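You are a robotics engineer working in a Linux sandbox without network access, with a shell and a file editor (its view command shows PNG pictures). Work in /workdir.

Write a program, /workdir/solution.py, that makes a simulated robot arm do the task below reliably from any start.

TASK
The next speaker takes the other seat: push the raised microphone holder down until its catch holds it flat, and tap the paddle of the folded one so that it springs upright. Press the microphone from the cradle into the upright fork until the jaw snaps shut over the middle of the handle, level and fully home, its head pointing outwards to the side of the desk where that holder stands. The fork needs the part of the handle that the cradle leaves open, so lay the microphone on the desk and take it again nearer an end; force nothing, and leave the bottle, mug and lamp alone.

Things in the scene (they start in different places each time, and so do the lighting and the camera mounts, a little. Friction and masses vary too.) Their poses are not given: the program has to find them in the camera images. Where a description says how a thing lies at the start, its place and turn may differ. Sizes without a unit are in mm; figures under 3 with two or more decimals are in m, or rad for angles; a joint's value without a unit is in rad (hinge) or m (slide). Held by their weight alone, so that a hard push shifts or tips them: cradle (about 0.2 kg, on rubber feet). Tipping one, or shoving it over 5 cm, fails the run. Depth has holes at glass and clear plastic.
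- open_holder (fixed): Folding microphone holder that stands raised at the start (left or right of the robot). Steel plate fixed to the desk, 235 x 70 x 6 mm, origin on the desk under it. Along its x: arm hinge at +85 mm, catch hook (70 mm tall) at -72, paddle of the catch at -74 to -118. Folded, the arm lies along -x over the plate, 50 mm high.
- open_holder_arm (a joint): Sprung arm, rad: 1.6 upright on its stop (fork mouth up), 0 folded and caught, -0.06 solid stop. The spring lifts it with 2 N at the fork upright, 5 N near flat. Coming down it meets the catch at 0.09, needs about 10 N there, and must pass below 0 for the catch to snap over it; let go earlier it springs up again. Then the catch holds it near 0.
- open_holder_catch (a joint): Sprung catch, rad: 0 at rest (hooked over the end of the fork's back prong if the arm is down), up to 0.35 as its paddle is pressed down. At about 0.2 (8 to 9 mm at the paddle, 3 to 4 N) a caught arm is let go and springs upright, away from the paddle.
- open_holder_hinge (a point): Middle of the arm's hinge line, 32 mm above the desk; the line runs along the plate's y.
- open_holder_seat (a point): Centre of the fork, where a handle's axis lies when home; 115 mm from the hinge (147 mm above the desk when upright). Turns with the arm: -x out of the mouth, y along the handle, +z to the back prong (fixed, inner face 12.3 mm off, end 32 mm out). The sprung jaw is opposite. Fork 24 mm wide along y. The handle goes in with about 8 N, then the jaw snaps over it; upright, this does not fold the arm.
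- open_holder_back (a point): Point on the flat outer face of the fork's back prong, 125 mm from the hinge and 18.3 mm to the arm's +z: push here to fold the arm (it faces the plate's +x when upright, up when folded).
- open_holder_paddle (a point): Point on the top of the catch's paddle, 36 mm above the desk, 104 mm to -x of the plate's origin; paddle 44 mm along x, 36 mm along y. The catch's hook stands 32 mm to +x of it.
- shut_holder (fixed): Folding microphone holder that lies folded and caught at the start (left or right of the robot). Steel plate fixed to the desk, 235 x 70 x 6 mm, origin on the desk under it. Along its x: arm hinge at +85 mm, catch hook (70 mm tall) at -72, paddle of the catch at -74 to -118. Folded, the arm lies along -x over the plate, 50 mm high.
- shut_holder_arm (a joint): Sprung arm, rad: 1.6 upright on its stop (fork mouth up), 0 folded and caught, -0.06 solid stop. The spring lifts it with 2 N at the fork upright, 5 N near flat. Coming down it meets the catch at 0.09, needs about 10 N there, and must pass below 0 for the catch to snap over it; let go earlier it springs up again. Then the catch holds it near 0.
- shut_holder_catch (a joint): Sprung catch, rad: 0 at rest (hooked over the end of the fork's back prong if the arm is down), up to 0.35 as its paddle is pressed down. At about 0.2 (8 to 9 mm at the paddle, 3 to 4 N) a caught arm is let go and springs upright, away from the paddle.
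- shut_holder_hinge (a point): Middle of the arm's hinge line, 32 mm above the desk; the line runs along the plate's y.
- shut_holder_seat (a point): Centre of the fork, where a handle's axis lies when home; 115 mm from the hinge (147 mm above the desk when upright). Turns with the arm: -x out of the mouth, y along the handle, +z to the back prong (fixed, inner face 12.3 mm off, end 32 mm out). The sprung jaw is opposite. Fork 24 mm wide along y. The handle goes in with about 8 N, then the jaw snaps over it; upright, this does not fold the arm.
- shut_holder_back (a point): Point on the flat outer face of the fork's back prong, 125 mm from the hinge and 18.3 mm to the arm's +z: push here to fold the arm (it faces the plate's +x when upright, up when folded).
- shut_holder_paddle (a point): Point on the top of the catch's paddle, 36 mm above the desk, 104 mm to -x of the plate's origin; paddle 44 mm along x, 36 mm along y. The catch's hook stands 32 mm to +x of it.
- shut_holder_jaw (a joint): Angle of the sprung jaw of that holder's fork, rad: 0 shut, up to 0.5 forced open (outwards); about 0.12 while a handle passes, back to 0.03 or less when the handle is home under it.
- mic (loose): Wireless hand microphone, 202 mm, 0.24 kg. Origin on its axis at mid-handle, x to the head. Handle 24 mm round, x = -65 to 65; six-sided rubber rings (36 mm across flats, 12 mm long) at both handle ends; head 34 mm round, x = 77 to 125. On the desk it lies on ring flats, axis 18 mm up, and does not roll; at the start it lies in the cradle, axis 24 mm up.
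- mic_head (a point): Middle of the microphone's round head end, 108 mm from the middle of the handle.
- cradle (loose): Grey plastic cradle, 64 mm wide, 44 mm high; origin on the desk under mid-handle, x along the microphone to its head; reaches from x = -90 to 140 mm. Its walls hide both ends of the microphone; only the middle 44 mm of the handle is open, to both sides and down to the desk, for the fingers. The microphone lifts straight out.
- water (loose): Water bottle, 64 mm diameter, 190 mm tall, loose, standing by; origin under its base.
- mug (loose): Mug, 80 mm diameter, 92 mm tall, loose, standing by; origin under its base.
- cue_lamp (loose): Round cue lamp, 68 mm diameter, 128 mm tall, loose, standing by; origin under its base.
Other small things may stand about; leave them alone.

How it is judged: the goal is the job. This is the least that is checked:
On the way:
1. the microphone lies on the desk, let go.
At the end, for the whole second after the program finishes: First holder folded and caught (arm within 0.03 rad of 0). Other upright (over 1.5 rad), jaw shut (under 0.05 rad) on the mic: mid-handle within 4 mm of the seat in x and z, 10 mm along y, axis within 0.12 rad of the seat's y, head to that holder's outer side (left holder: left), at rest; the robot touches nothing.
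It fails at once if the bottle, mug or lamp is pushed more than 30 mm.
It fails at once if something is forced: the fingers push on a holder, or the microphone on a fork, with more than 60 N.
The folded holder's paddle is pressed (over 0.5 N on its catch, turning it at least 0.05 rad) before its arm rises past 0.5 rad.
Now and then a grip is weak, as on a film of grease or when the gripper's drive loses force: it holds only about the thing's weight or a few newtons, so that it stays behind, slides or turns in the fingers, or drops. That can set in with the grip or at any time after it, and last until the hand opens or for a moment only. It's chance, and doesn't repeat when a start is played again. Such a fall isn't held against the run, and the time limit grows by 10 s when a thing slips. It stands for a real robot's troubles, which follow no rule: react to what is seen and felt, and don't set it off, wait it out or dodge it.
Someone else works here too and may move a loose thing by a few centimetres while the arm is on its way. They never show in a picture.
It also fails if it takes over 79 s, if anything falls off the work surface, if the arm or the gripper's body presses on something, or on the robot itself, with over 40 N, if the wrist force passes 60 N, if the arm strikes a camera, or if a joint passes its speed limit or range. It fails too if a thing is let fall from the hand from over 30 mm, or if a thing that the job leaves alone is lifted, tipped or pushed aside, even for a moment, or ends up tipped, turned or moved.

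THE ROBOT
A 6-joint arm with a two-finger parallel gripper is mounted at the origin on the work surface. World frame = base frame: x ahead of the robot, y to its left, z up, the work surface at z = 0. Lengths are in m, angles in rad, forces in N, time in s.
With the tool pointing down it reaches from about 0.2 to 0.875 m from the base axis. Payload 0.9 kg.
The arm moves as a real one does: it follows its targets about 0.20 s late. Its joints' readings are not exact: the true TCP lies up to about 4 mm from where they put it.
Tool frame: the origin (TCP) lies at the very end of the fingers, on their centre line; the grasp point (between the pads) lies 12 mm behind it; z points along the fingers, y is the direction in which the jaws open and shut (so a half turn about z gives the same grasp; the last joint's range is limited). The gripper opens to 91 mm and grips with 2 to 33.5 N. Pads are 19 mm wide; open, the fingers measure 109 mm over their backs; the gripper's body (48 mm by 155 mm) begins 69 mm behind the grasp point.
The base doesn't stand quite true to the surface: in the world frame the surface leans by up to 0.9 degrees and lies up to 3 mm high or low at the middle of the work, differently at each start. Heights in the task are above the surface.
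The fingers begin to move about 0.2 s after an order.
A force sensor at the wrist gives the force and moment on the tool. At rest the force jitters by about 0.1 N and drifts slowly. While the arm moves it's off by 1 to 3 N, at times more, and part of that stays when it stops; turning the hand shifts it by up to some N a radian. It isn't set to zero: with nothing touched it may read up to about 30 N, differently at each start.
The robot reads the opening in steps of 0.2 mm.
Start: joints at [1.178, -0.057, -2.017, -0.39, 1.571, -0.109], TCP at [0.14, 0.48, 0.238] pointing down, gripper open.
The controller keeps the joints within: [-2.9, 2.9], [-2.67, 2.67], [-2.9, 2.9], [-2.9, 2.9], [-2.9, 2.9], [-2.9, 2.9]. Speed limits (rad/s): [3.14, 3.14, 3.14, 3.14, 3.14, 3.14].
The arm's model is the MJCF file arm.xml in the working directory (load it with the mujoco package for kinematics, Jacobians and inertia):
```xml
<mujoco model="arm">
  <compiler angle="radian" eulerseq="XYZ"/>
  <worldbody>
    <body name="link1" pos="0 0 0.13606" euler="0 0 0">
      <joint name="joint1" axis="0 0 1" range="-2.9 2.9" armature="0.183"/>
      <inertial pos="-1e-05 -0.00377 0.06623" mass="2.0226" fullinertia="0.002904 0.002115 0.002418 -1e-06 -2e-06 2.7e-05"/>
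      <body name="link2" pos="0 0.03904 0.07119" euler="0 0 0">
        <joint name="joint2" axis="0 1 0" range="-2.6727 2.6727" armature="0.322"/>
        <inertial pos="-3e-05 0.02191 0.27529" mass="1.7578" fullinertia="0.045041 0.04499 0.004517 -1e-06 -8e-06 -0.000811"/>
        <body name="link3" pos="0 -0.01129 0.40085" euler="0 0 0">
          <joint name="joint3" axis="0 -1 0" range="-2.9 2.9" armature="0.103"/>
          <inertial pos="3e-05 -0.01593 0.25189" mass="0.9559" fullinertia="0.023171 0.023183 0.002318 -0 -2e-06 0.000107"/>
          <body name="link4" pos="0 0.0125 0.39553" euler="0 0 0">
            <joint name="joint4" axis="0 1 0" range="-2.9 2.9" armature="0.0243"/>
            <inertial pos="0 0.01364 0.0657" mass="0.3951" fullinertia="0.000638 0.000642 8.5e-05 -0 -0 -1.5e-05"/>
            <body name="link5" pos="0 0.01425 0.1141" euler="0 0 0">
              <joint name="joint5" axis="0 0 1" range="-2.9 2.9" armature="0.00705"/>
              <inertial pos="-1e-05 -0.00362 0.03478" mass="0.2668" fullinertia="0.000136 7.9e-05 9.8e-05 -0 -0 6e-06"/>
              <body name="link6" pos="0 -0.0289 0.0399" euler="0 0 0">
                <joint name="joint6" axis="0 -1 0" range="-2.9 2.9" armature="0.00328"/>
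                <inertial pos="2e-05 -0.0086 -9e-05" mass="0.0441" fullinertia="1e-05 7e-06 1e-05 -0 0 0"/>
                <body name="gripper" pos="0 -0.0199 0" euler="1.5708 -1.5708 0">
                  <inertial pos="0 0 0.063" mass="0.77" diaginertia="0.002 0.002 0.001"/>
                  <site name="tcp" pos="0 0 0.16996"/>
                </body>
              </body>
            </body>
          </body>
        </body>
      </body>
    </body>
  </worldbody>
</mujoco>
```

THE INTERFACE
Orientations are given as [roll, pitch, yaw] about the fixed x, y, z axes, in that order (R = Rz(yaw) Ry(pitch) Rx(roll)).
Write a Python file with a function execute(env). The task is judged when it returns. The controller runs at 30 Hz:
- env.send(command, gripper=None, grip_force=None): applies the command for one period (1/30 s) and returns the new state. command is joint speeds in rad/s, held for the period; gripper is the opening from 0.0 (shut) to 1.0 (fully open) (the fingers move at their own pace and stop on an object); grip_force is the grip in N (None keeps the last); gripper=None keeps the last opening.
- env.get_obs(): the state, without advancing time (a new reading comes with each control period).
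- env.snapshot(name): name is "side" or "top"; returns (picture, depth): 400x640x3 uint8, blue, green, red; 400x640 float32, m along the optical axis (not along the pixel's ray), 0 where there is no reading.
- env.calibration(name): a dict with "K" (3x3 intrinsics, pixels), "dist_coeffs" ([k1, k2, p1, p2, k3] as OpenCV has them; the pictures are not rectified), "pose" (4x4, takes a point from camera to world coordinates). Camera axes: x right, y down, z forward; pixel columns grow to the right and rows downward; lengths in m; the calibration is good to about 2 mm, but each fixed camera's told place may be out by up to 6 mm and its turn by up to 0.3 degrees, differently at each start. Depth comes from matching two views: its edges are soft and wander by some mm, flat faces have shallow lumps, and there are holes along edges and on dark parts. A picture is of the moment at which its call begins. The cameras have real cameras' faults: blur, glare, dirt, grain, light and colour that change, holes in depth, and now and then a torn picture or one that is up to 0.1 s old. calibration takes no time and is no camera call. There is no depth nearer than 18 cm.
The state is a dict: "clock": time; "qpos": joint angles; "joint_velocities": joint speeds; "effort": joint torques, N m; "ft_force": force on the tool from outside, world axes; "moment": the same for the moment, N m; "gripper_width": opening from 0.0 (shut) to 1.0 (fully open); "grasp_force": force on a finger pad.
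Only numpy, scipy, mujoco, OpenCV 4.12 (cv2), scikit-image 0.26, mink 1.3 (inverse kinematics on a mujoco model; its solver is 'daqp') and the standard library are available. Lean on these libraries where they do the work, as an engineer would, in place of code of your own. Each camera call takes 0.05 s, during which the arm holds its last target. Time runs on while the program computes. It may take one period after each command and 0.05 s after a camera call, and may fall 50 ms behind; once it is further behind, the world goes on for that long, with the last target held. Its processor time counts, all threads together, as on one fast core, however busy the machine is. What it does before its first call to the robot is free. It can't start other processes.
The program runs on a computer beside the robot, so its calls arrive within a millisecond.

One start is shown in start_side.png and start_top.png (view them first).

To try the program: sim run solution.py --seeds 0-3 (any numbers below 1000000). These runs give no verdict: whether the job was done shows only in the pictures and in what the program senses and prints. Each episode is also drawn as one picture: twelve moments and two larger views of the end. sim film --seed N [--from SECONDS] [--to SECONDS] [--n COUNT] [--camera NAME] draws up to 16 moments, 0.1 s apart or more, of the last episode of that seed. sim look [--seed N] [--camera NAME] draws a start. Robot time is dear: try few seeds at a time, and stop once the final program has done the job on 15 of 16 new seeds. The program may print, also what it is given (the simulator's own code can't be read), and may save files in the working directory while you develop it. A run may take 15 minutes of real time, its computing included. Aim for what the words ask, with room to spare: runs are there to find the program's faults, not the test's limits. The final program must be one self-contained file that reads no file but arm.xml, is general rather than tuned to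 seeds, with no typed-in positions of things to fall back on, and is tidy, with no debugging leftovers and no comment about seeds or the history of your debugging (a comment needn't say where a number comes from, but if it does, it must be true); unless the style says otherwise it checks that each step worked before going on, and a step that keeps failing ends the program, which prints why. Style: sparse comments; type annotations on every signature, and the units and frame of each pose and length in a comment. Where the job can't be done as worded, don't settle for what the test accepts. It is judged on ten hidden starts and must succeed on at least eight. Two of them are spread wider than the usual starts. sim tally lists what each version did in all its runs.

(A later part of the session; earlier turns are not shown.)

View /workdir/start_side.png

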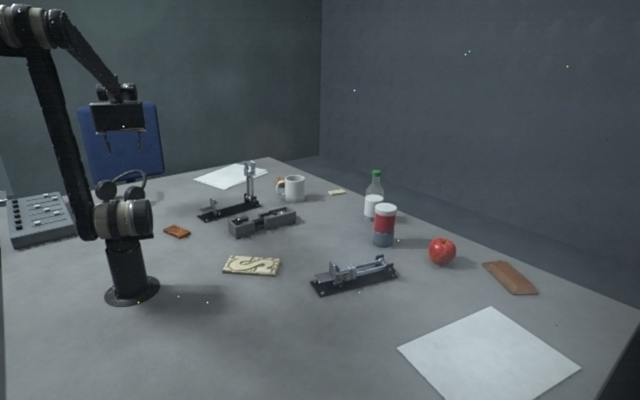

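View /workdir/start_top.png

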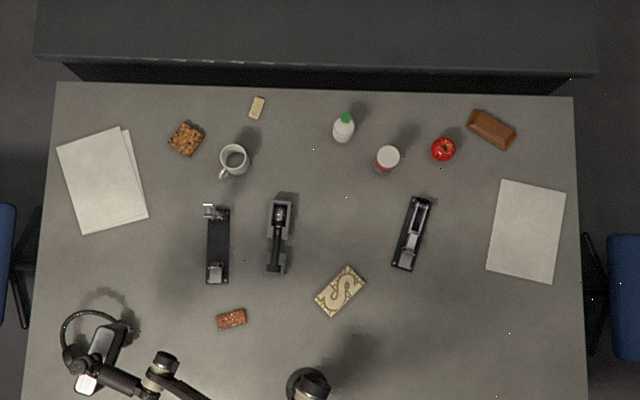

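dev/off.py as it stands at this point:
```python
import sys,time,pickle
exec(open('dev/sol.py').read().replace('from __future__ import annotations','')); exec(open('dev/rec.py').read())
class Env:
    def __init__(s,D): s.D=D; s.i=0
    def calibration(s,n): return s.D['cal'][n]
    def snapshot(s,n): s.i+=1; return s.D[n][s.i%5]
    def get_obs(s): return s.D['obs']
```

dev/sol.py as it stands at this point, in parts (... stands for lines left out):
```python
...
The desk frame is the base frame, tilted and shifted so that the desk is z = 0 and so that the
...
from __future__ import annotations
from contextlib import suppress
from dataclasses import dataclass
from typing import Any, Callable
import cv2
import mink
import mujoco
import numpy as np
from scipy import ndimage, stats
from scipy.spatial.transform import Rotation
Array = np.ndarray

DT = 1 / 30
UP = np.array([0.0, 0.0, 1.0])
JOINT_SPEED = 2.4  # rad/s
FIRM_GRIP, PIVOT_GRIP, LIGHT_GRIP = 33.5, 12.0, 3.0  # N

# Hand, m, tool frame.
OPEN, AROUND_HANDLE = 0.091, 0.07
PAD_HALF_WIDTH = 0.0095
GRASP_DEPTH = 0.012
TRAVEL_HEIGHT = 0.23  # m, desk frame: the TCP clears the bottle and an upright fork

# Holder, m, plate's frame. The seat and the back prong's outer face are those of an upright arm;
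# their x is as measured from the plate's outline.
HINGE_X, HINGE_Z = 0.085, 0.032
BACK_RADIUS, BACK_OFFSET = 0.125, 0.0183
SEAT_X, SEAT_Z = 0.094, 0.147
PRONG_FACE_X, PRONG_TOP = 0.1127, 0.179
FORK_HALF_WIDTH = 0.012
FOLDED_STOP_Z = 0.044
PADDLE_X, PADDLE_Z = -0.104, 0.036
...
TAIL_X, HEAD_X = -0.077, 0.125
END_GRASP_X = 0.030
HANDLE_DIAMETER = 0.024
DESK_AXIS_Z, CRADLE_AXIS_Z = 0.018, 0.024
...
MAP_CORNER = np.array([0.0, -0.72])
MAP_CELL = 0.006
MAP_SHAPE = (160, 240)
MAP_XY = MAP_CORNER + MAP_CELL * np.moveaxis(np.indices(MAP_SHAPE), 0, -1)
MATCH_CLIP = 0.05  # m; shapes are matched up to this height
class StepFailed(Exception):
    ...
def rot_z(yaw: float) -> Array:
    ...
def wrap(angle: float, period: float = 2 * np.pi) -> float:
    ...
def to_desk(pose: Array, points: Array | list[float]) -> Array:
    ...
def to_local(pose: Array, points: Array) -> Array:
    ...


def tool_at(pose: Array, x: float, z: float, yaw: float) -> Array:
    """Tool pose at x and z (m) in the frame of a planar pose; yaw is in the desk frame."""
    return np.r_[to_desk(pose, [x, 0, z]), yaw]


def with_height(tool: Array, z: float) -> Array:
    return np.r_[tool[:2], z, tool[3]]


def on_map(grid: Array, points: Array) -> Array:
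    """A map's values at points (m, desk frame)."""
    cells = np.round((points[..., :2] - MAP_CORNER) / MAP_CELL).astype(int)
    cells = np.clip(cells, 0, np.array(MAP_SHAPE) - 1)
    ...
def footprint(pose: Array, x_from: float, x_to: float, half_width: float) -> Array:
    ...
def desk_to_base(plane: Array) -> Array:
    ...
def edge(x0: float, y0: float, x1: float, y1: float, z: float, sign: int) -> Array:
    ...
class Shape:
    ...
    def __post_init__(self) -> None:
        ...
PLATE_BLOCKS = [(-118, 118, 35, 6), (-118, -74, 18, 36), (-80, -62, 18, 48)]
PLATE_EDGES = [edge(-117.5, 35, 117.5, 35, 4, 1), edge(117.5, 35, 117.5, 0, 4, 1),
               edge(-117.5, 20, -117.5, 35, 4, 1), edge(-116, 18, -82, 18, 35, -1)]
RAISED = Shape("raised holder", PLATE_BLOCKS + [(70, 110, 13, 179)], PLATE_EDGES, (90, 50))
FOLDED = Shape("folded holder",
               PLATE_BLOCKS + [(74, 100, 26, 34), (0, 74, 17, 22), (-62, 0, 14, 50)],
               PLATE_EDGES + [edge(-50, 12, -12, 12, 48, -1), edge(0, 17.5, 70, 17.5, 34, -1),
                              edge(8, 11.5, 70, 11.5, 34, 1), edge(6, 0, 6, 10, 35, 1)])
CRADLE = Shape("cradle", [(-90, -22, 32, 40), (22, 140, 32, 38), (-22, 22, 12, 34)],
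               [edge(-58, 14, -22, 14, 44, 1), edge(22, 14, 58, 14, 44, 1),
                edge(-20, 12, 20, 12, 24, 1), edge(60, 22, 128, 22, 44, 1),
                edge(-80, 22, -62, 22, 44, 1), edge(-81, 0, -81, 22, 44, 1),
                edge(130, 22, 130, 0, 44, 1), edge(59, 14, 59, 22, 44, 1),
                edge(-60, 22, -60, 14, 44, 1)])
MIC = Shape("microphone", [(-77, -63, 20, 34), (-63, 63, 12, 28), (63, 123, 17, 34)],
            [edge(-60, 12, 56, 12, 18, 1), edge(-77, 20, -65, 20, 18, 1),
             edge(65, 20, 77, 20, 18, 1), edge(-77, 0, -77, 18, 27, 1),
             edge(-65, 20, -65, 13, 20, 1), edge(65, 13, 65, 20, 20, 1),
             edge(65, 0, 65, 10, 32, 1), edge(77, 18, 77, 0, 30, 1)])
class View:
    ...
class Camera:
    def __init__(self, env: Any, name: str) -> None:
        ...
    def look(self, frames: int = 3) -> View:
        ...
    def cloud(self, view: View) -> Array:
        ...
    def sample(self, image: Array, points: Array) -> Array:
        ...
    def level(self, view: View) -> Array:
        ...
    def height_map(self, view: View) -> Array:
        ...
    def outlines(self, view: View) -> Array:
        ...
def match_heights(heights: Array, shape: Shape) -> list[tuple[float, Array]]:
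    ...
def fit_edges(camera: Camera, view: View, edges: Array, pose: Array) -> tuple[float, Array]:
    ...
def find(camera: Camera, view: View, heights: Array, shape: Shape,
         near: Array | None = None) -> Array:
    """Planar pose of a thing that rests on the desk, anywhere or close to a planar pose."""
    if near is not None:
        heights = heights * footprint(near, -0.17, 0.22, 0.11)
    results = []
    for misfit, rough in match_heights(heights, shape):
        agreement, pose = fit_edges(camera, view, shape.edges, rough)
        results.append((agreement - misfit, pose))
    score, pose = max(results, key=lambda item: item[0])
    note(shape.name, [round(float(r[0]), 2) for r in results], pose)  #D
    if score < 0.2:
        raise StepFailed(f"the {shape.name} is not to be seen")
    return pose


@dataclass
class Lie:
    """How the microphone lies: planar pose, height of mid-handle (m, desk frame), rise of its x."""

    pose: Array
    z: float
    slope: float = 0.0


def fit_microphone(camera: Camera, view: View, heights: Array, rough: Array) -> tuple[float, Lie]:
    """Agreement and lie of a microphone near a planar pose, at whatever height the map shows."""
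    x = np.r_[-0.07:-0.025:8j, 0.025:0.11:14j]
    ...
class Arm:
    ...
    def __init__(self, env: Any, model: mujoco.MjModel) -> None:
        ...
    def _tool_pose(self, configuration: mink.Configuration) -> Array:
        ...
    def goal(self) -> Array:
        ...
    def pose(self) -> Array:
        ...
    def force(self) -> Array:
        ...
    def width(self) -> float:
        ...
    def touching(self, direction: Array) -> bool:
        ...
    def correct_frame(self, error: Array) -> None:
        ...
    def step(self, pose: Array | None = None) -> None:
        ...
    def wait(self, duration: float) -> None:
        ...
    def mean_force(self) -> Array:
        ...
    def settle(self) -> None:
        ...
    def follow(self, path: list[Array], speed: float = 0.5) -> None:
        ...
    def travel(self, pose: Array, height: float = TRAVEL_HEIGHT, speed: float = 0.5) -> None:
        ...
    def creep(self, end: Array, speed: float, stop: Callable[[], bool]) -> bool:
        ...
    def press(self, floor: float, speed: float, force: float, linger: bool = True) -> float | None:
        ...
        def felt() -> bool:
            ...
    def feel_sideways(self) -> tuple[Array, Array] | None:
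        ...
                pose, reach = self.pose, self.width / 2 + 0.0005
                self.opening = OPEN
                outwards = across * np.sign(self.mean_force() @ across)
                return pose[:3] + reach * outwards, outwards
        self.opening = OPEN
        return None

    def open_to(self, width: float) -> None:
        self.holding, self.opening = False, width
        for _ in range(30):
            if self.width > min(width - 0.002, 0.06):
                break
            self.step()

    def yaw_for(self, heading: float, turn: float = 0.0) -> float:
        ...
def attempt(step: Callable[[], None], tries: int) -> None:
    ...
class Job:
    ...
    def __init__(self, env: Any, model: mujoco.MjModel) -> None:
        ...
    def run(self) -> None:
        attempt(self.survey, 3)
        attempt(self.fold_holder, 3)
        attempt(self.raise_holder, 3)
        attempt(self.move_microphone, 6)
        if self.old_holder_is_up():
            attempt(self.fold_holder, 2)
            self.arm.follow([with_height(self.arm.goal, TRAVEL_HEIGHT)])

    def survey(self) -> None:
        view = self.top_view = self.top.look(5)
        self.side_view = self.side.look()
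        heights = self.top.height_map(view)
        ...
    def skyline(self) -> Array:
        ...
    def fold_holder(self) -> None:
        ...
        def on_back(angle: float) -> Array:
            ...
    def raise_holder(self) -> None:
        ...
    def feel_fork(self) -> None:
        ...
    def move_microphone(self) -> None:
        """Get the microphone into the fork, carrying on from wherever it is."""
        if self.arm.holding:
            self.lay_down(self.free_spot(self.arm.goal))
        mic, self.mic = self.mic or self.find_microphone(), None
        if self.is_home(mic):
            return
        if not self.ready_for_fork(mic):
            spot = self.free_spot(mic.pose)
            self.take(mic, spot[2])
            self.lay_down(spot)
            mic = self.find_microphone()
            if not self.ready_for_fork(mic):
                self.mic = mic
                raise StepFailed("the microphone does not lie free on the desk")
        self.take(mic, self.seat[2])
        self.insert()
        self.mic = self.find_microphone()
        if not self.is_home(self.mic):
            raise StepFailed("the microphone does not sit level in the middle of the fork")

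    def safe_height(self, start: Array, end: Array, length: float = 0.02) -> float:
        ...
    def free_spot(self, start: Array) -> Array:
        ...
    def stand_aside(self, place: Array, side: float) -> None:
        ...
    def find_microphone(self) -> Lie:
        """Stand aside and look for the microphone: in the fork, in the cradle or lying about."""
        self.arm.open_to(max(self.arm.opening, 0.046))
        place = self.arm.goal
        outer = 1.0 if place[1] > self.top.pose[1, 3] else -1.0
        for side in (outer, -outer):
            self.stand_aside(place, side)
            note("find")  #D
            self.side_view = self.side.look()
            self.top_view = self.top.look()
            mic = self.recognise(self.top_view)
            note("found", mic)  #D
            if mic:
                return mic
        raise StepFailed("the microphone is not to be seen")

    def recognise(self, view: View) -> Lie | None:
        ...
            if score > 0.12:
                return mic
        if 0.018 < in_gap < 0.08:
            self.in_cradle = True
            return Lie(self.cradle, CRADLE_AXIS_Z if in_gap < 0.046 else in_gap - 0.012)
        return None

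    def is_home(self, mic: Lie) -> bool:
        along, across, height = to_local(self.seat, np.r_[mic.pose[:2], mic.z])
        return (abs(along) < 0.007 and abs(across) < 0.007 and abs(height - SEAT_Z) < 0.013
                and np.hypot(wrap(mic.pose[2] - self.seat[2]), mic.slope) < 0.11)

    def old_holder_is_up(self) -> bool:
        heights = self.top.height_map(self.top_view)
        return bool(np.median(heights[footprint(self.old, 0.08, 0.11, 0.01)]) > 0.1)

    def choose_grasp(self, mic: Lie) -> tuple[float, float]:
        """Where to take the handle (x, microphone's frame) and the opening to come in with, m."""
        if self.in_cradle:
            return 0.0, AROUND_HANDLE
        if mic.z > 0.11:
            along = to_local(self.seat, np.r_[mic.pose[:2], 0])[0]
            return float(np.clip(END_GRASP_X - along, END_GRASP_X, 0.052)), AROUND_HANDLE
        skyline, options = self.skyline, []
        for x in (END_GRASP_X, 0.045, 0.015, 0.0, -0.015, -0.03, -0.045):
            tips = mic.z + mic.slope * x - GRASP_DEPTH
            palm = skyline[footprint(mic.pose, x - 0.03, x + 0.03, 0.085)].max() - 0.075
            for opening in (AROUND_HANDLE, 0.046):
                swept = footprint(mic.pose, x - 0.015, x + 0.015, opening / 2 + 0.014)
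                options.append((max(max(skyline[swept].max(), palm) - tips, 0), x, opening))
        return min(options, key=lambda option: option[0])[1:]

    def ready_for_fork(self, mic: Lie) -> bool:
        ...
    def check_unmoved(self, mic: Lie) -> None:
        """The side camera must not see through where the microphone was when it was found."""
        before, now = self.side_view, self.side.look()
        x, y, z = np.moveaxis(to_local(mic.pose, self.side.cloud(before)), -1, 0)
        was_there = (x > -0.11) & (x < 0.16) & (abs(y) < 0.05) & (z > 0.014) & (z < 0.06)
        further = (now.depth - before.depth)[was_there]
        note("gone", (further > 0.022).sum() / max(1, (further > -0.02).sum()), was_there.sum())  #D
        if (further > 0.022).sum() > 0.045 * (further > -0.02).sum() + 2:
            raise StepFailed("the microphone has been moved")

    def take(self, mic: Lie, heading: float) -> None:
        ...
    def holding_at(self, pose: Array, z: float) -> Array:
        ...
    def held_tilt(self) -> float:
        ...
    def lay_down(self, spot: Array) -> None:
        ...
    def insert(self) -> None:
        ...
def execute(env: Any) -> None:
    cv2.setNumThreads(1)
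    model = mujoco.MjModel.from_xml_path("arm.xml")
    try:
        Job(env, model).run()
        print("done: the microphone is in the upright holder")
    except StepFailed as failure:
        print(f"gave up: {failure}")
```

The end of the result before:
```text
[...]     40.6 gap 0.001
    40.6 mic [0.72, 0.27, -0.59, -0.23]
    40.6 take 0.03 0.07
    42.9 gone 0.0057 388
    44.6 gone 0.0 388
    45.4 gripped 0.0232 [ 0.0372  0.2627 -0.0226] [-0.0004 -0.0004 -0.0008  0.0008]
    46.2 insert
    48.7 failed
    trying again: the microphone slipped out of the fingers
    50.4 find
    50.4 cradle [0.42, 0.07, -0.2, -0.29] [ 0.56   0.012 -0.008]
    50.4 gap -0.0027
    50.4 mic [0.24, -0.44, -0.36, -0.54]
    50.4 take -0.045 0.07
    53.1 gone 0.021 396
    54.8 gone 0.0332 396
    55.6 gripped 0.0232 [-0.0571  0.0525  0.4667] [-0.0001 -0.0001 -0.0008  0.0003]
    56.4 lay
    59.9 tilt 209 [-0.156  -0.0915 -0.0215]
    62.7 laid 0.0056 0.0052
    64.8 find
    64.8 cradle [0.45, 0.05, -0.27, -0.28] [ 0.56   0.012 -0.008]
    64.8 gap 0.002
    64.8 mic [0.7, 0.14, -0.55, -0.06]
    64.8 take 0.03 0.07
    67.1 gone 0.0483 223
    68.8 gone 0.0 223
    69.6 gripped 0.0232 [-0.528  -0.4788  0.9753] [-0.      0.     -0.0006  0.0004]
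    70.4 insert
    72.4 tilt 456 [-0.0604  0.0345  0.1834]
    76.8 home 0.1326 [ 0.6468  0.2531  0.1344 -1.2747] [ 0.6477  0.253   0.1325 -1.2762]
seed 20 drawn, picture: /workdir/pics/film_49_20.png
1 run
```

```bash
cd /workdir; python - <<'E'
s=open('dev/sol.py').read()
def rep(a,b):
    global s
    assert s.count(a)==1,(a,s.count(a)); s=s.replace(a,b)
rep('''        before, now = self.side_view''','''        if mic.on_fork:
            return
        before, now = self.side_view''')
rep("        if mic.z > 0.11:\n","        if mic.on_fork:\n")
rep('''    slope: float = 0.0
''','''    slope: float = 0.0

    @property
    def on_fork(self) -> bool:
        return self.z > SEAT_Z - 0.035
''')
rep('''        mic, self.mic = self.mic or self.find_microphone(), None
        if self.is_home(mic):
            return
''','''        mic = self.mic = self.mic or self.find_microphone()
        if self.is_home(mic):
            return
        self.mic = None
''')
rep('''            self.arm.follow([with_height(self.arm.goal, TRAVEL_HEIGHT)])

''','''            self.arm.follow([with_height(self.arm.goal, TRAVEL_HEIGHT)])
        along, across, height = 1000 * (self.from_seat(self.mic))
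        print(f"done: the microphone is seen {along:+.1f} mm along, {across:+.1f} mm across and "
              f"{height:+.1f} mm above the seat, sloping {self.mic.slope:+.3f}")

'''.replace("1000 * (self.from_seat(self.mic))","1000 * self.from_seat(self.mic)"))
rep('''        print("done: the microphone is in the upright holder")
''','')
rep('''    def is_home(self, mic: Lie) -> bool:
        along, across, height = to_local(self.seat, np.r_[mic.pose[:2], mic.z])
        return (abs(along) < 0.007 and abs(across) < 0.007 and abs(height - SEAT_Z) < 0.013
''','''    def from_seat(self, mic: Lie) -> Array:
        """Mid-handle less the seat (m), in the frame of a microphone that is home."""
        return to_local(self.seat, np.r_[mic.pose[:2], mic.z - SEAT_Z])

    def is_home(self, mic: Lie) -> bool:
        along, across, height = self.from_seat(mic)
        return (abs(along) < 0.007 and abs(across) < 0.007 and abs(height) < 0.013
''')
rep('''            along = to_local(self.seat, np.r_[mic.pose[:2], 0])[0]
            return float(np.clip(END_GRASP_X - along, END_GRASP_X, 0.052)), AROUND_HANDLE''','''            x = np.clip(END_GRASP_X - self.from_seat(mic)[0], END_GRASP_X, 0.052)
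            return float(x), AROUND_HANDLE''')
rep("OPEN, AROUND_HANDLE = 0.091, 0.07\n","OPEN, AROUND_HANDLE, CLOSE_AROUND_HANDLE = 0.091, 0.07, 0.046  # openings\n")
rep("max(self.arm.opening, 0.046)","max(self.arm.opening, CLOSE_AROUND_HANDLE)")
rep("(AROUND_HANDLE, 0.046)","(AROUND_HANDLE, CLOSE_AROUND_HANDLE)")
rep('''    def open_to(self, width: float) -> None:
''','''    def open_to(self, width: float) -> None:
        """Let go, opening to a width (m)."""
''')
rep('''def with_height(tool: Array, z: float) -> Array:
''','''def with_height(tool: Array, z: float) -> Array:
    """The same tool pose at height z (m, desk frame)."""
''')
open('dev/sol.py','w').write(s)
E
grep -v '#D$' dev/sol.py > solution.py; awk 'length>100{print FILENAME": "FNR}' solution.py; sed -n '1,60p;255,900p' solution.py
```

```text
solution.py: 704
solution.py: 766
solution.py: 806
solution.py: 809
"""Swap the microphone holders and press the microphone into the upright one.

Lengths are in m, angles in rad, forces in N and times in s, unless a comment says otherwise.
The desk frame is the base frame, tilted and shifted so that the desk is z = 0 and so that the
fingers find things where the top camera shows them. A planar pose is (x, y, yaw) of a thing and
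a tool pose is (x, y, z, yaw) of the TCP with the fingers pointing down, both in the desk frame.
"""
from __future__ import annotations

from contextlib import suppress
from dataclasses import dataclass
from typing import Any, Callable

import cv2
import mink
import mujoco
import numpy as np
from scipy import ndimage, stats
from scipy.spatial.transform import Rotation

Array = np.ndarray

DT = 1 / 30
UP = np.array([0.0, 0.0, 1.0])
JOINT_SPEED = 2.4  # rad/s
FIRM_GRIP, PIVOT_GRIP, LIGHT_GRIP = 33.5, 12.0, 3.0  # N

# Hand, m, tool frame.
OPEN, AROUND_HANDLE, CLOSE_AROUND_HANDLE = 0.091, 0.07, 0.046  # openings
PAD_HALF_WIDTH = 0.0095
GRASP_DEPTH = 0.012
TRAVEL_HEIGHT = 0.23  # m, desk frame: the TCP clears the bottle and an upright fork

# Holder, m, plate's frame. The seat and the back prong's outer face are those of an upright arm;
# their x is as measured from the plate's outline.
HINGE_X, HINGE_Z = 0.085, 0.032
BACK_RADIUS, BACK_OFFSET = 0.125, 0.0183
SEAT_X, SEAT_Z = 0.094, 0.147
PRONG_FACE_X, PRONG_TOP = 0.1127, 0.179
FORK_HALF_WIDTH = 0.012
FOLDED_STOP_Z = 0.044
PADDLE_X, PADDLE_Z = -0.104, 0.036

# Microphone, m, along its own x; the heights of its axis are in the desk frame.
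TAIL_X, HEAD_X = -0.077, 0.125
END_GRASP_X = 0.030
HANDLE_DIAMETER = 0.024
DESK_AXIS_Z, CRADLE_AXIS_Z = 0.018, 0.024

# Maps of the desk: corner (x, y) and cell size in m, desk frame.
MAP_CORNER = np.array([0.0, -0.72])
MAP_CELL = 0.006
MAP_SHAPE = (160, 240)
MAP_XY = MAP_CORNER + MAP_CELL * np.moveaxis(np.indices(MAP_SHAPE), 0, -1)
MATCH_CLIP = 0.05  # m; shapes are matched up to this height


class StepFailed(Exception):
    """A step did not work; the message says why."""

    for yaw, template, mask in shape.templates:
        squares = (cv2.matchTemplate(padded ** 2, mask, cv2.TM_CCORR)
                   - 2 * cv2.matchTemplate(padded, template, cv2.TM_CCORR))
        least, _, (j, i), _ = cv2.minMaxLoc(squares)
        found.append((1 + least / (template ** 2).sum(), np.r_[MAP_XY[i, j], yaw]))
    distinct: list[tuple[float, Array]] = []
    for misfit, pose in sorted(found, key=lambda item: item[0]):
        if all(np.hypot(*(pose - p)[:2]) > 0.04 or abs(wrap(pose[2] - p[2])) > 0.4
               for _, p in distinct):
            distinct.append((misfit, pose))
    return distinct[:4]


def fit_edges(camera: Camera, view: View, edges: Array, pose: Array) -> tuple[float, Array]:
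    """Agreement (up to 1) and planar pose at which a model's edges lie best on the picture's."""
    for step, turn, count in ((0.003, 0.025, 7), (0.002, 0.02, 3), (0.001, 0.008, 2),
                              (0.0004, 0.003, 2)):
        span = np.arange(-count, count + 1)
        shifts = np.stack(np.meshgrid(span, span, [0]), axis=-1).reshape(-1, 3) * step
        best = (-np.inf, pose)
        for yaw in pose[2] + span * turn:
            points = to_desk(np.r_[pose[:2], yaw], edges.reshape(-1, 3))
            shade = camera.sample(view.shade, points + shifts[:, None])
            contrast = np.tanh((shade[:, ::2] - shade[:, 1::2]) / 0.5).mean(axis=1)
            k = contrast.argmax()
            if contrast[k] > best[0]:
                best = (contrast[k], np.r_[pose[:2] + shifts[k, :2], yaw])
        pose = best[1]
    shade = camera.sample(view.shade, to_desk(pose, edges))
    return float(np.tanh((shade[:, 0] - shade[:, 1]) / 0.15).mean()), pose


def find(camera: Camera, view: View, heights: Array, shape: Shape,
         near: Array | None = None) -> Array:
    """Planar pose of a thing that rests on the desk, anywhere or close to a planar pose."""
    if near is not None:
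        heights = heights * footprint(near, -0.17, 0.22, 0.11)
    results = []
    for misfit, rough in match_heights(heights, shape):
        agreement, pose = fit_edges(camera, view, shape.edges, rough)
        results.append((agreement - misfit, pose))
    score, pose = max(results, key=lambda item: item[0])
    if score < 0.2:
        raise StepFailed(f"the {shape.name} is not to be seen")
    return pose


@dataclass
class Lie:
    """How the microphone lies: planar pose, height of mid-handle (m, desk frame), rise of its x."""

    pose: Array
    z: float
    slope: float = 0.0

    @property
    def on_fork(self) -> bool:
        return self.z > SEAT_Z - 0.035


def fit_microphone(camera: Camera, view: View, heights: Array, rough: Array) -> tuple[float, Lie]:
    """Agreement and lie of a microphone near a planar pose, at whatever height the map shows."""
    x = np.r_[-0.07:-0.025:8j, 0.025:0.11:14j]
    across = np.stack(np.meshgrid(x, [-0.006, 0, 0.006], [0]), axis=-1).reshape(3, -1, 3)
    radius = np.where(abs(x) < 0.063, 0.008, 0.014)  # soft depth makes thin parts thinner
    pose = rough
    for _ in range(2):
        axis = on_map(heights, to_desk(pose, across)).max(axis=0) - radius
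        slope, z = stats.siegelslopes(axis, x)
        if abs(slope) < 0.07 and z < DESK_AXIS_Z + 0.011:
            slope, z = 0.0, DESK_AXIS_Z
        edges = MIC.edges / [np.hypot(1, slope), 1, 1]
        edges[..., 2] += z - DESK_AXIS_Z + slope * edges[..., 0]
        agreement, pose = fit_edges(camera, view, edges, pose)
    return agreement, Lie(pose, z, slope)


# Moving

class Arm:
    """Drives the hand through tool poses; the jaws open along the y axis of a pose."""

    def __init__(self, env: Any, model: mujoco.MjModel) -> None:
        self.env = env
        self.state = env.get_obs()
        self.target = mink.Configuration(model, self.state["qpos"].copy())
        self.actual = mink.Configuration(model)
        self.task = mink.FrameTask("tcp", "site", position_cost=1.0, orientation_cost=0.3)
        self.limits = [mink.ConfigurationLimit(model)]
        self.frame = np.eye(4)  # desk frame to base frame, m
        self.trim = np.zeros(4)  # what the servo falls short of a tool pose at rest
        self.opening, self.grip = OPEN, LIGHT_GRIP
        self.zero = self.state["ft_force"].copy()
        self.holding = False

    def _tool_pose(self, configuration: mink.Configuration) -> Array:
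        in_base = configuration.get_transform_frame_to_world("tcp", "site").as_matrix()
        tool = np.linalg.solve(self.frame, in_base)
        return np.r_[tool[:3, 3], np.arctan2(tool[1, 0], tool[0, 0])]

    @property
    def goal(self) -> Array:
        return self._tool_pose(self.target) - self.trim

    @property
    def pose(self) -> Array:
        self.actual.update(self.state["qpos"])
        return self._tool_pose(self.actual)

    @property
    def force(self) -> Array:
        return self.state["ft_force"] - self.zero

    @property
    def width(self) -> float:
        return self.state["gripper_width"] * OPEN

    def touching(self, direction: Array) -> bool:
        """Whether the fingers are pushed along a unit direction (desk frame)."""
        return self.force @ direction > (0.8 if self.state["grasp_force"] > 0.2 else 3.0)

    def correct_frame(self, error: Array) -> None:
        """Take in that a thing was felt further by error (m, desk frame) than it was seen."""
        self.frame[:3, 3] += self.frame[:3, :3] @ error

    def step(self, pose: Array | None = None) -> None:
        """One control period towards a tool pose, or standing still."""
        speeds = np.zeros(6)
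        if pose is not None:
            pose = pose + self.trim
            tool = np.eye(4)
            tool[:3, :3], tool[:3, 3] = rot_z(pose[3]) @ np.diag([1, -1, -1]), pose[:3]
            self.task.set_target(mink.SE3.from_matrix(self.frame @ tool))
            before = self.target.q
            for _ in range(2):
                self.target.integrate_inplace(mink.solve_ik(
                    self.target, [self.task], DT, "daqp", damping=1e-6, limits=self.limits), DT)
            speeds = (self.target.q - before) / DT
            speeds /= max(1.0, abs(speeds).max() / JOINT_SPEED)
            self.target.update(before + speeds * DT)
        self.state = self.env.send(speeds, self.opening / OPEN, self.grip)
        if self.holding and self.width < HANDLE_DIAMETER / 2:
            self.holding = False
            self.step(with_height(self.goal, max(self.goal[2], self.pose[2])))
            raise StepFailed("the microphone slipped out of the fingers")

    def wait(self, duration: float) -> None:
        for _ in range(round(duration / DT)):
            self.step()

    def mean_force(self) -> Array:
        readings = []
        for _ in range(3):
            self.step()
            readings.append(self.force)
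        return np.mean(readings, axis=0)

    def settle(self) -> None:
        """Come to rest in free air, take up the servo's error and zero the force."""
        self.wait(0.3)
        self.zero = self.zero + self.mean_force()
        goal = self.goal
        self.trim = self.trim + np.clip(goal - self.pose, -0.004, 0.004)
        self.step(goal)

    def follow(self, path: list[Array], speed: float = 0.5) -> None:
        """Move through tool poses with rounded corners; speed is in m/s, halved up and down."""
        points = np.array([self.goal] + path)
        gaps = np.diff(points, axis=0)
        durations = np.maximum(np.linalg.norm(gaps[:, :3] * [1, 1, 2], axis=1) / speed,
                               abs(gaps[:, 3]) / 1.9)
        times = np.r_[0, np.cumsum(durations + 1e-6)]
        ticks = np.arange(-5 * DT, times[-1] + 6 * DT, DT)
        track = np.stack([np.interp(ticks, times, column) for column in points.T], axis=1)
        window = np.hanning(13)
        for pose in ndimage.convolve1d(track, window / window.sum(), axis=0, mode="nearest"):
            self.step(pose)
        for _ in range(15):
            if abs(self.goal - path[-1]).max() < 0.002:
                return
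            self.step(path[-1])
        raise StepFailed("a place is out of the arm's reach")

    def travel(self, pose: Array, height: float = TRAVEL_HEIGHT, speed: float = 0.5) -> None:
        """Go up to a height (m, desk frame), across, and down to a tool pose."""
        start = self.goal
        self.follow([with_height(start, max(height, start[2])),
                     with_height(pose, max(height, pose[2])), pose], speed)

    def creep(self, end: Array, speed: float, stop: Callable[[], bool]) -> bool:
        """Move straight towards a tool pose at speed (m/s); True if stop() ended the move."""
        start = self.goal
        count = int(np.linalg.norm((end - start)[:3]) / (speed * DT)) + 1
        for k in range(1, count + 1):
            self.step(start + (end - start) * k / count)
            if stop():
                return True
        return False

    def press(self, floor: float, speed: float, force: float, linger: bool = True) -> float | None:
        """Go down until pushed back with force, and return that height; None at the floor.

        Heights are of the TCP (m, desk frame). Lingering lets the arm catch up at the floor.
        """
        def felt() -> bool:
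            return self.force[2] > force

        hit = self.creep(with_height(self.goal, floor), speed, felt)
        for _ in range(8 if linger else 0):
            if not hit:
                self.step()
                hit = felt()
        if not hit:
            return None
        height = self.pose[2]
        self.step(with_height(self.goal, height))
        return height

    def feel_sideways(self) -> tuple[Array, Array] | None:
        """Close slowly until a finger touches; where (m, desk frame) and the way it was pushed."""
        self.grip = LIGHT_GRIP
        across = rot_z(self.goal[3])[:, 1]
        for opening in np.arange(self.opening, -0.002, -0.002):
            self.opening = max(opening, 0.0)
            self.step()
            if self.state["grasp_force"] > 0.25 or abs(self.force @ across) > 2.5:
                pose, reach = self.pose, self.width / 2 + 0.0005
                self.opening = OPEN
                outwards = across * np.sign(self.mean_force() @ across)
                return pose[:3] + reach * outwards, outwards
        self.opening = OPEN
        return None

    def open_to(self, width: float) -> None:
        """Let go, opening to a width (m)."""
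        self.holding, self.opening = False, width
        for _ in range(30):
            if self.width > min(width - 0.002, 0.06):
                break
            self.step()

    def yaw_for(self, heading: float, turn: float = 0.0) -> float:
        """The nearest tool yaw along a heading that leaves the wrist room for a further turn."""
        now = self.goal[3]
        options = wrap(heading, np.pi) + np.array([-np.pi, 0, np.pi])
        extent = np.maximum(abs(options), abs(options + turn))
        return options[np.argmin(abs(options - now) + 100 * np.maximum(extent - 2.0, 0))]


# The job

def attempt(step: Callable[[], None], tries: int) -> None:
    for left in reversed(range(tries)):
        try:
            return step()
        except StepFailed as failure:
            if not left:
                raise
            print(f"trying again: {failure}")


class Job:
    old: Array  # planar pose of the holder that is to be folded
    new: Array  # planar pose of the holder that is to take the microphone
    cradle: Array  # planar pose
    seat: Array  # planar pose that the microphone is to have in the end
    mic: Lie | None  # None while it has to be looked for
    in_cradle: bool
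    was_on_desk: bool
    scenery: Array  # map of heights (m, desk frame), without the cradle and the microphone
    clutter: Array  # map of the cells that are not bare desk
    side_view: View  # both as of the last search for the microphone
    top_view: View
    held_x: float  # m, microphone's frame: where the fingers hold it
    held_depth: float  # m, tool frame: from its axis down to the TCP
    held_turn: float  # its heading less the tool's yaw

    def __init__(self, env: Any, model: mujoco.MjModel) -> None:
        self.arm = Arm(env, model)
        self.top, self.side = Camera(env, "top"), Camera(env, "side")
        self.arm.frame = desk_to_base((self.top.level(self.top.look())
                                       + self.side.level(self.side.look())) / 2)

    def run(self) -> None:
        attempt(self.survey, 3)
        attempt(self.fold_holder, 3)
        attempt(self.raise_holder, 3)
        attempt(self.move_microphone, 6)
        if self.old_holder_is_up():
            attempt(self.fold_holder, 2)
            self.arm.follow([with_height(self.arm.goal, TRAVEL_HEIGHT)])
        along, across, height = 1000 * self.from_seat(self.mic)
        print(f"done: the microphone is seen {along:+.1f} mm along, {across:+.1f} mm across and "
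< truncated lines 358-418 >
... return
        arm.follow([on_back(angle) for angle in np.linspace(0.3, 1.7, 14)], 0.2)
        raise StepFailed("the catch does not hold the folded arm")

    def raise_holder(self) -> None:
        arm, holder = self.arm, self.new
        arm.opening = 0.0
        above = tool_at(holder, PADDLE_X - 0.002, PADDLE_Z + 0.012, arm.yaw_for(holder[2]))
        arm.travel(above, self.safe_height(arm.goal, above))
        arm.settle()
        if not arm.creep(with_height(above, PADDLE_Z - 0.016), 0.025, lambda: arm.touching(UP)):
            raise StepFailed("the fingers missed the paddle")
        arm.correct_frame(UP * (arm.pose[2] + 0.0005 - PADDLE_Z))
        arm.press(PADDLE_Z - 0.012, 0.02, 9.0)
        arm.follow([with_height(above, 0.09)])
        arm.opening = OPEN
        try:
            self.feel_fork()
        except StepFailed:
            arm.open_to(OPEN)
            arm.follow([with_height(arm.goal, TRAVEL_HEIGHT)])
            raise

    def feel_fork(self) -> None:
        """Touch the upright fork's back and side, which ties the camera's frame to the hand's."""
        arm, holder = self.arm, self.new
        z = PRONG_TOP - 0.016
        for x in (SEAT_X - 0.009, SEAT_X - 0.019):
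            around = tool_at(holder, x, z, arm.yaw_for(holder[2] + np.pi / 2))
            arm.travel(around, TRAVEL_HEIGHT - 0.015)
            arm.settle()
            touch = arm.feel_sideways()
            if touch is None:
                raise StepFailed("the folded holder did not spring upright")
            point, outwards = touch
            if outwards @ rot_z(holder[2])[:, 0] > 0:
                break
        else:
            raise StepFailed("the fork's back prong was not felt")
        arm.correct_frame(outwards * (to_local(holder, point)[0] - PRONG_FACE_X))

        yaw = arm.yaw_for(holder[2])
        arm.wait(0.2)
        arm.follow([tool_at(holder, SEAT_X, z, (yaw + around[3]) / 2),
                    tool_at(holder, PRONG_FACE_X - 0.004, z, yaw)])
        arm.opening = 0.07
        arm.settle()
        touch = arm.feel_sideways()
        if touch is None:
            raise StepFailed("the fork's side was not felt")
        point, outwards = touch
        middle = to_local(holder, point - FORK_HALF_WIDTH * outwards)
        arm.correct_frame(rot_z(holder[2])[:, 1] * middle[1])
        arm.open_to(OPEN)

    def move_microphone(self) -> None:
        """Get the microphone into the fork, carrying on from wherever it is."""
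        if self.arm.holding:
            self.lay_down(self.free_spot(self.arm.goal))
        mic = self.mic = self.mic or self.find_microphone()
        if self.is_home(mic):
            return
        self.mic = None
        if not self.ready_for_fork(mic):
            spot = self.free_spot(mic.pose)
            self.take(mic, spot[2])
            self.lay_down(spot)
            mic = self.find_microphone()
            if not self.ready_for_fork(mic):
                self.mic = mic
                raise StepFailed("the microphone does not lie free on the desk")
        self.take(mic, self.seat[2])
        self.insert()
        self.mic = self.find_microphone()
        if not self.is_home(self.mic):
            raise StepFailed("the microphone does not sit level in the middle of the fork")

    def safe_height(self, start: Array, end: Array, length: float = 0.02) -> float:
        """TCP height (m, desk frame) that clears the way between two tool poses.

        Whatever is carried reaches as far as length (m) from the TCP, along the tool's x.
        """
        rod = np.outer(np.linspace(-length, length, 9), [1, 0, 0])
        way = np.linspace(start, end, 25)
        swept = np.array([to_desk(pose[[0, 1, 3]], rod) for pose in way])
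        under_fingers = on_map(ndimage.maximum_filter(self.skyline, 15), swept).max()
        under_body = on_map(ndimage.maximum_filter(self.skyline, 31), way).max()
        return float(np.clip(max(under_fingers + 0.055, under_body - 0.04), 0.1, TRAVEL_HEIGHT))

    def free_spot(self, start: Array) -> Array:
        """A planar pose on bare desk for the microphone, on its way from start (m, desk frame)."""
        clutter = self.clutter | footprint(self.cradle, -0.092, 0.142, 0.034)
        room = ndimage.distance_transform_edt(~clutter) * MAP_CELL
        headroom = ndimage.distance_transform_edt(self.skyline < 0.075) * MAP_CELL
        places = MAP_XY[::2, ::2].reshape(-1, 2)
        radius = np.hypot(*places.T)
        places = places[(radius > 0.28) & (radius < 0.68) & (abs(places[:, 1]) < 0.9 * places[:, 0])]
        body = [[x, 0] for x in np.linspace(TAIL_X, HEAD_X, 12)]
        fingers = [[x, y] for x in (0, END_GRASP_X) for y in (-0.035, 0.035)]
        palm = [[x, y] for x in (0, END_GRASP_X) for y in (-0.06, 0, 0.06)]
        detour = np.hypot(*(places - start[:2]).T) + np.hypot(*(places - self.seat[:2]).T)
        best = (-np.inf, 0.0, self.seat)
        # The wrist can reach these headings whichever way round it holds the microphone.
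        for heading in np.sign(self.seat[2]) * (np.pi / 2 + np.linspace(-0.54, 0.54, 7)):
            axes = rot_z(heading)[:2, :2].T
            gap = np.minimum(on_map(room, places[:, None] + (body + fingers) @ axes).min(axis=1),
                             on_map(headroom, places[:, None] + palm @ axes).min(axis=1) - 0.02)
            merit = np.minimum(gap, 0.07) - 0.03 * detour - 0.01 * abs(heading - self.seat[2])
            k = merit.argmax()
            if merit[k] > best[0]:
                best = (merit[k], gap[k], np.r_[places[k], heading])
        if best[1] < 0.028:
            raise StepFailed("there is no room on the desk for the microphone")
        return best[2]

    def stand_aside(self, place: Array, side: float) -> None:
        """Swing left (side 1) or right (-1), out of the top view of a place (m, desk frame)."""
        radius = np.hypot(*place[:2])
        bearing = np.arctan2(place[1], place[0]) + side * np.arcsin(min(0.23 / radius, 0.75))
        xy = np.clip(radius - 0.1, 0.34, 0.45) * np.array([np.cos(bearing), np.sin(bearing)])
        start = self.arm.goal
        yaw = np.clip(start[3], bearing - 2.6, bearing + 2.6)
        aside = np.r_[xy, TRAVEL_HEIGHT, yaw]
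        height = max(self.safe_height(start, aside), min(start[2] + 0.08, TRAVEL_HEIGHT))
        self.arm.follow([with_height(start, height), aside])
        self.arm.wait(0.15)

    def find_microphone(self) -> Lie:
        """Stand aside and look for the microphone: in the fork, in the cradle or lying about."""
        self.arm.open_to(max(self.arm.opening, CLOSE_AROUND_HANDLE))
        place = self.arm.goal
        outer = 1.0 if place[1] > self.top.pose[1, 3] else -1.0
        for side in (outer, -outer):
            self.stand_aside(place, side)
            self.side_view = self.side.look()
            self.top_view = self.top.look()
            mic = self.recognise(self.top_view)
            if mic:
                return mic
        raise StepFailed("the microphone is not to be seen")

    def recognise(self, view: View) -> Lie | None:
        heights = self.top.height_map(view)
        self.in_cradle = False
        beside_fork = footprint(self.seat, -0.06, 0.1, 0.01) & ~footprint(self.seat, -0.03, 0.03, 1)
        if np.median(heights[beside_fork]) > 0.1:
            agreement, mic = fit_microphone(self.top, view, heights, self.seat)
            if agreement > 0.3:
                return mic

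        with suppress(StepFailed):
            self.cradle = find(self.top, view, heights, CRADLE, near=self.cradle)
        in_gap = float(np.median(heights[footprint(self.cradle, -0.014, 0.014, 0.007)]))
        if not 0.018 < in_gap < 0.046:
            added = heights > ndimage.maximum_filter(self.skyline, 2) + 0.015
            fits = []
            for misfit, rough in match_heights(added * np.float32(0.032), MIC):
                agreement, mic = fit_microphone(self.top, view, heights, rough)
                head = on_map(added, to_desk(mic.pose, np.linspace([0.085, 0, 0], [0.115, 0, 0], 6)))
                fits.append((agreement - misfit + 0.5 * (head.mean() - 1), mic))
            score, mic = max(fits, key=lambda fit: fit[0])
            if score > 0.12:
                return mic
        if 0.018 < in_gap < 0.08:
            self.in_cradle = True
            return Lie(self.cradle, CRADLE_AXIS_Z if in_gap < 0.046 else in_gap - 0.012)
        return None

    def from_seat(self, mic: Lie) -> Array:
        """Mid-handle less the seat (m), in the frame of a microphone that is home."""
        return to_local(self.seat, np.r_[mic.pose[:2], mic.z - SEAT_Z])

    def is_home(self, mic: Lie) -> bool:
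        along, across, height = self.from_seat(mic)
        return (abs(along) < 0.007 and abs(across) < 0.007 and abs(height) < 0.013
                and np.hypot(wrap(mic.pose[2] - self.seat[2]), mic.slope) < 0.11)

    def old_holder_is_up(self) -> bool:
        heights = self.top.height_map(self.top_view)
        return bool(np.median(heights[footprint(self.old, 0.08, 0.11, 0.01)]) > 0.1)

    def choose_grasp(self, mic: Lie) -> tuple[float, float]:
        """Where to take the handle (x, microphone's frame) and the opening to come in with, m."""
        if self.in_cradle:
            return 0.0, AROUND_HANDLE
        if mic.on_fork:
            x = np.clip(END_GRASP_X - self.from_seat(mic)[0], END_GRASP_X, 0.052)
            return float(x), AROUND_HANDLE
        skyline, options = self.skyline, []
        for x in (END_GRASP_X, 0.045, 0.015, 0.0, -0.015, -0.03, -0.045):
            tips = mic.z + mic.slope * x - GRASP_DEPTH
            palm = skyline[footprint(mic.pose, x - 0.03, x + 0.03, 0.085)].max() - 0.075
            for opening in (AROUND_HANDLE, CLOSE_AROUND_HANDLE):
                swept = footprint(mic.pose, x - 0.015, x + 0.015, opening / 2 + 0.014)
                options.append((max(max(skyline[swept].max(), palm) - tips, 0), x, opening))
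        return min(options, key=lambda option: option[0])[1:]

    def ready_for_fork(self, mic: Lie) -> bool:
        """Whether the microphone has lain on the desk and can be taken level, clear of its middle."""
        rings = to_desk(mic.pose, [[-0.07, 0, 0], [0.07, 0, 0]])
        self.was_on_desk |= mic.z == DESK_AXIS_Z and not on_map(self.clutter, rings).any()
        return self.was_on_desk and abs(mic.slope) < 0.1 and self.choose_grasp(mic)[0] >= END_GRASP_X

    def check_unmoved(self, mic: Lie) -> None:
        """The side camera must not see through where the microphone was when it was found."""
        if mic.on_fork:
            return
        before, now = self.side_view, self.side.look()
        x, y, z = np.moveaxis(to_local(mic.pose, self.side.cloud(before)), -1, 0)
        was_there = (x > -0.11) & (x < 0.16) & (abs(y) < 0.05) & (z > 0.014) & (z < 0.06)
        further = (now.depth - before.depth)[was_there]
        if (further > 0.022).sum() > 0.045 * (further > -0.02).sum() + 2:
            raise StepFailed("the microphone has been moved")

    def take(self, mic: Lie, heading: float) -> None:
        """Grip the handle and lift it, so that it can then be turned to a heading (desk frame)."""
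        arm = self.arm
        x, opening = self.choose_grasp(mic)
        yaw = arm.yaw_for(mic.pose[2], wrap(heading - mic.pose[2]))
        axis_z = mic.z + mic.slope * x
        grasp = tool_at(mic.pose, x, axis_z - GRASP_DEPTH, yaw)
        above = with_height(grasp, axis_z + 0.034)
        arm.opening = opening
        arm.travel(above, max(self.safe_height(arm.goal, above), axis_z + 0.08))
        arm.settle()
        self.check_unmoved(mic)
        blocked = arm.press(grasp[2], 0.03, 4.0, linger=False)
        if blocked is not None and blocked > grasp[2] + 0.006:
            raise StepFailed("the fingers met something on their way to the handle")
        self.check_unmoved(mic)

        arm.opening, arm.grip = 0.0, FIRM_GRIP
        for _ in range(30):
            arm.step()
            if arm.state["grasp_force"] > 0.8 * FIRM_GRIP:
                break
        arm.wait(0.1)
        if abs(arm.width - HANDLE_DIAMETER) > 0.003:
            raise StepFailed("the fingers did not close on the handle")
        arm.holding = True
        self.held_x, self.held_turn = x, mic.pose[2] - yaw
        self.held_depth = axis_z - arm.pose[2]
        arm.follow([with_height(grasp, axis_z + 0.04)], 0.25)

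    def holding_at(self, pose: Array, z: float) -> Array:
        """Tool pose that puts the held microphone at a planar pose, its axis at z (m)."""
        return tool_at(pose, self.held_x, z - self.held_depth, wrap(pose[2] - self.held_turn))

    def held_tilt(self) -> float:
        """How far the held microphone has turned in the fingers, head up being positive."""
        tool = self.arm.pose
        skyline = ndimage.maximum_filter(self.skyline, 7)
        angles = []
        for camera in (self.side, self.top):
            points = camera.cloud(camera.look()).reshape(-1, 3)
            points = points[points[:, 2] > 0.02]
            points = points[points[:, 2] > on_map(skyline, points) + 0.012]
            x, y, z = to_local(np.r_[tool[:2], tool[3] + self.held_turn], points).T
            z = z - (tool[2] + self.held_depth + 0.004 + 0.035 * x)  # its upper side is seen
            hand = (abs(x) < 0.04) & (z > -0.02)
            keep = (abs(y) < 0.028) & (np.hypot(x, z) > 0.04) & (np.hypot(x, z) < 0.12) & ~hand
            angles.extend(np.arctan(z[keep] / x[keep]))
        return float(np.median(angles)) if len(angles) > 20 else 0.0

    def lay_down(self, spot: Array) -> None:
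        arm = self.arm
        down = self.holding_at(spot, DESK_AXIS_Z)
        height = max(self.safe_height(arm.goal, down, HEAD_X + 0.02), arm.goal[2])
        if arm.goal[2] > 0.11:
            height = TRAVEL_HEIGHT + 0.04
        arm.travel(with_height(down, height), height, 0.35)
        arm.settle()

        tilt = self.held_tilt()
        if abs(tilt) < 0.2:
            arm.follow([down + [0, 0, 0.014, 0]], 0.4)
        else:
            # It hangs askew: turn it level about its low end, in a looser grip.
            low_end = (TAIL_X if tilt > 0 else HEAD_X) - self.held_x
            arc = [down + np.r_[rot_z(spot[2]) @ [low_end * (1 - np.cos(angle)), 0,
                                                  abs(low_end) * np.sin(angle) + 0.035], 0]
                   for angle in np.linspace(abs(tilt), 0, 8)]
            arm.follow([with_height(arc[0], max(height, arc[0][2])), arc[0]])
            arm.grip = PIVOT_GRIP
            arm.follow(arc, 0.15)
        arm.wait(0.15)
        arm.grip = PIVOT_GRIP
        landed = arm.press(down[2] - 0.012, 0.018, 4.0)
        if landed is None or landed > down[2] + 0.025:
            arm.grip = FIRM_GRIP
            self.clutter |= footprint(spot, TAIL_X, HEAD_X, 0.02)
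            raise StepFailed("the microphone did not come down on the desk")
        self.was_on_desk = True
```

```bash
cd /workdir; python - <<'E'
s=open('dev/sol.py').read()
def rep(a,b):
    global s
    assert s.count(a)==1,(a,s.count(a)); s=s.replace(a,b)
rep('''        radius = np.hypot(*places.T)
        places = places[(radius > 0.28) & (radius < 0.68) & (abs(places[:, 1]) < 0.9 * places[:, 0])]
''','''        radius, bearing = np.hypot(*places.T), np.arctan2(places[:, 1], places[:, 0])
        seat_radius, seat_bearing = np.hypot(*self.seat[:2]), np.arctan2(self.seat[1], self.seat[0])
        wrist_over_fork = (radius > seat_radius) & (abs(bearing - seat_bearing) * seat_radius < 0.12)
        places = places[(radius > 0.28) & (radius < 0.68) & (abs(bearing) < 0.73) & ~wrist_over_fork]
'''.replace("wrist_over_fork","past_fork").replace("        past_fork =","        # The wrist would come down on the fork if the hand worked behind it.\n        past_fork ="))
rep("        if not 0.018 < in_gap < 0.046:","        if self.was_on_desk or not 0.018 < in_gap < 0.046:")
rep('''                head = on_map(added, to_desk(mic.pose, np.linspace([0.085, 0, 0], [0.115, 0, 0], 6)))
                fits.append((agreement - misfit + 0.5 * (head.mean() - 1), mic))''','''                head = to_desk(mic.pose, np.linspace([0.085, 0, 0], [0.115, 0, 0], 6))
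                headless = 1 - on_map(added, head).mean()
                fits.append((agreement - misfit - 0.5 * headless, mic))''')
rep('"""Whether the microphone has lain on the desk and can be taken level, clear of its middle."""','"""Whether the microphone has lain on the desk and can be taken level, near its head."""')
rep('''        return self.was_on_desk and abs(mic.slope) < 0.1 and self.choose_grasp(mic)[0] >= END_GRASP_X''','''        return (self.was_on_desk and abs(mic.slope) < 0.1
                and self.choose_grasp(mic)[0] >= END_GRASP_X)''')
rep('''    def lay_down(self, spot: Array) -> None:
''','''    def lay_down(self, spot: Array) -> None:
        """Put the held microphone on the desk at a planar pose and let go."""
''')
rep("arm.opening = 0.07\n","arm.opening = AROUND_HANDLE\n")
open('dev/sol.py','w').write(s)
E
grep -v '#D$' dev/sol.py > solution.py; awk 'length>100{print FILENAME": "FNR}' solution.py; grep -nE "note\(|log\(self" solution.py; sim run solution.py --seeds 1000-1007
```

```text
seed 1000: ran (48.93 s, 0.83 s of it while the program computed)
  peaks (forces smoothed over 0.04 s; joint_speed as a share of its limit): {'wrist_N': 26.67, 'joint_speed': 0.66}
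  printed:
    done: the microphone is seen -4.4 mm along, +0.3 mm across and -2.5 mm above the seat, sloping -0.008
seed 1001: ran (46.53 s, 0.87 s of it while the program computed)
  peaks (forces smoothed over 0.04 s; joint_speed as a share of its limit): {'wrist_N': 28.66, 'joint_speed': 0.65}
  printed:
    done: the microphone is seen -1.9 mm along, +1.2 mm across and -4.7 mm above the seat, sloping +0.026
seed 1002: ran (47.29 s, 0.89 s of it while the program computed)
  peaks (forces smoothed over 0.04 s; joint_speed as a share of its limit): {'wrist_N': 24.95, 'joint_speed': 0.7}
  printed:
    done: the microphone is seen -0.3 mm along, -0.7 mm across and -1.3 mm above the seat, sloping +0.022
seed 1003: ran (54.85 s, 1.05 s of it while the program computed)
  peaks (forces smoothed over 0.04 s; joint_speed as a share of its limit): {'wrist_N': 25.36, 'joint_speed': 0.7}
  printed:
    trying again: the microphone slipped out of the fingers
    done: the microphone is seen +0.6 mm along, +0.6 mm across and -2.8 mm above the seat, sloping +0.011
seed 1004: ran (46.19 s, 0.89 s of it while the program computed)
  peaks (forces smoothed over 0.04 s; joint_speed as a share of its limit): {'wrist_N': 26.02, 'joint_speed': 0.75}
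  printed:
    done: the microphone is seen -2.0 mm along, -0.5 mm across and +0.8 mm above the seat, sloping -0.032
seed 1005: ran (48.3 s, 0.9 s of it while the program computed)
  peaks (forces smoothed over 0.04 s; joint_speed as a share of its limit): {'wrist_N': 25.19, 'joint_speed': 0.73}
  printed:
    done: the microphone is seen -0.4 mm along, +2.0 mm across and -4.8 mm above the seat, sloping +0.039
seed 1006: ran (64.85 s, 1.25 s of it while the program computed)
  peaks (forces smoothed over 0.04 s; joint_speed as a share of its limit): {'wrist_N': 26.6, 'joint_speed': 0.61}
  printed:
    trying again: the microphone has turned in the fingers
    done: the microphone is seen -1.7 mm along, +1.5 mm across and -3.8 mm above the seat, sloping +0.033
seed 1007: ran (47.08 s, 0.88 s of it while the program computed)
  peaks (forces smoothed over 0.04 s; joint_speed as a share of its limit): {'wrist_N': 27.45, 'joint_speed': 0.7}
  printed:
    done: the microphone is seen -0.5 mm along, -0.5 mm across and -4.8 mm above the seat, sloping +0.008
seed 1000 drawn, picture: /workdir/pics/film_57_1000.png
seed 1001 drawn, picture: /workdir/pics/film_57_1001.png
seed 1002 drawn, picture: /workdir/pics/film_57_1002.png
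seed 1003 drawn, picture: /workdir/pics/film_57_1003.png
seed 1004 drawn, picture: /workdir/pics/film_57_1004.png
seed 1005 drawn, picture: /workdir/pics/film_57_1005.png
seed 1006 drawn, picture: /workdir/pics/film_57_1006.png
seed 1007 drawn, picture: /workdir/pics/film_57_1007.png
8 run
```

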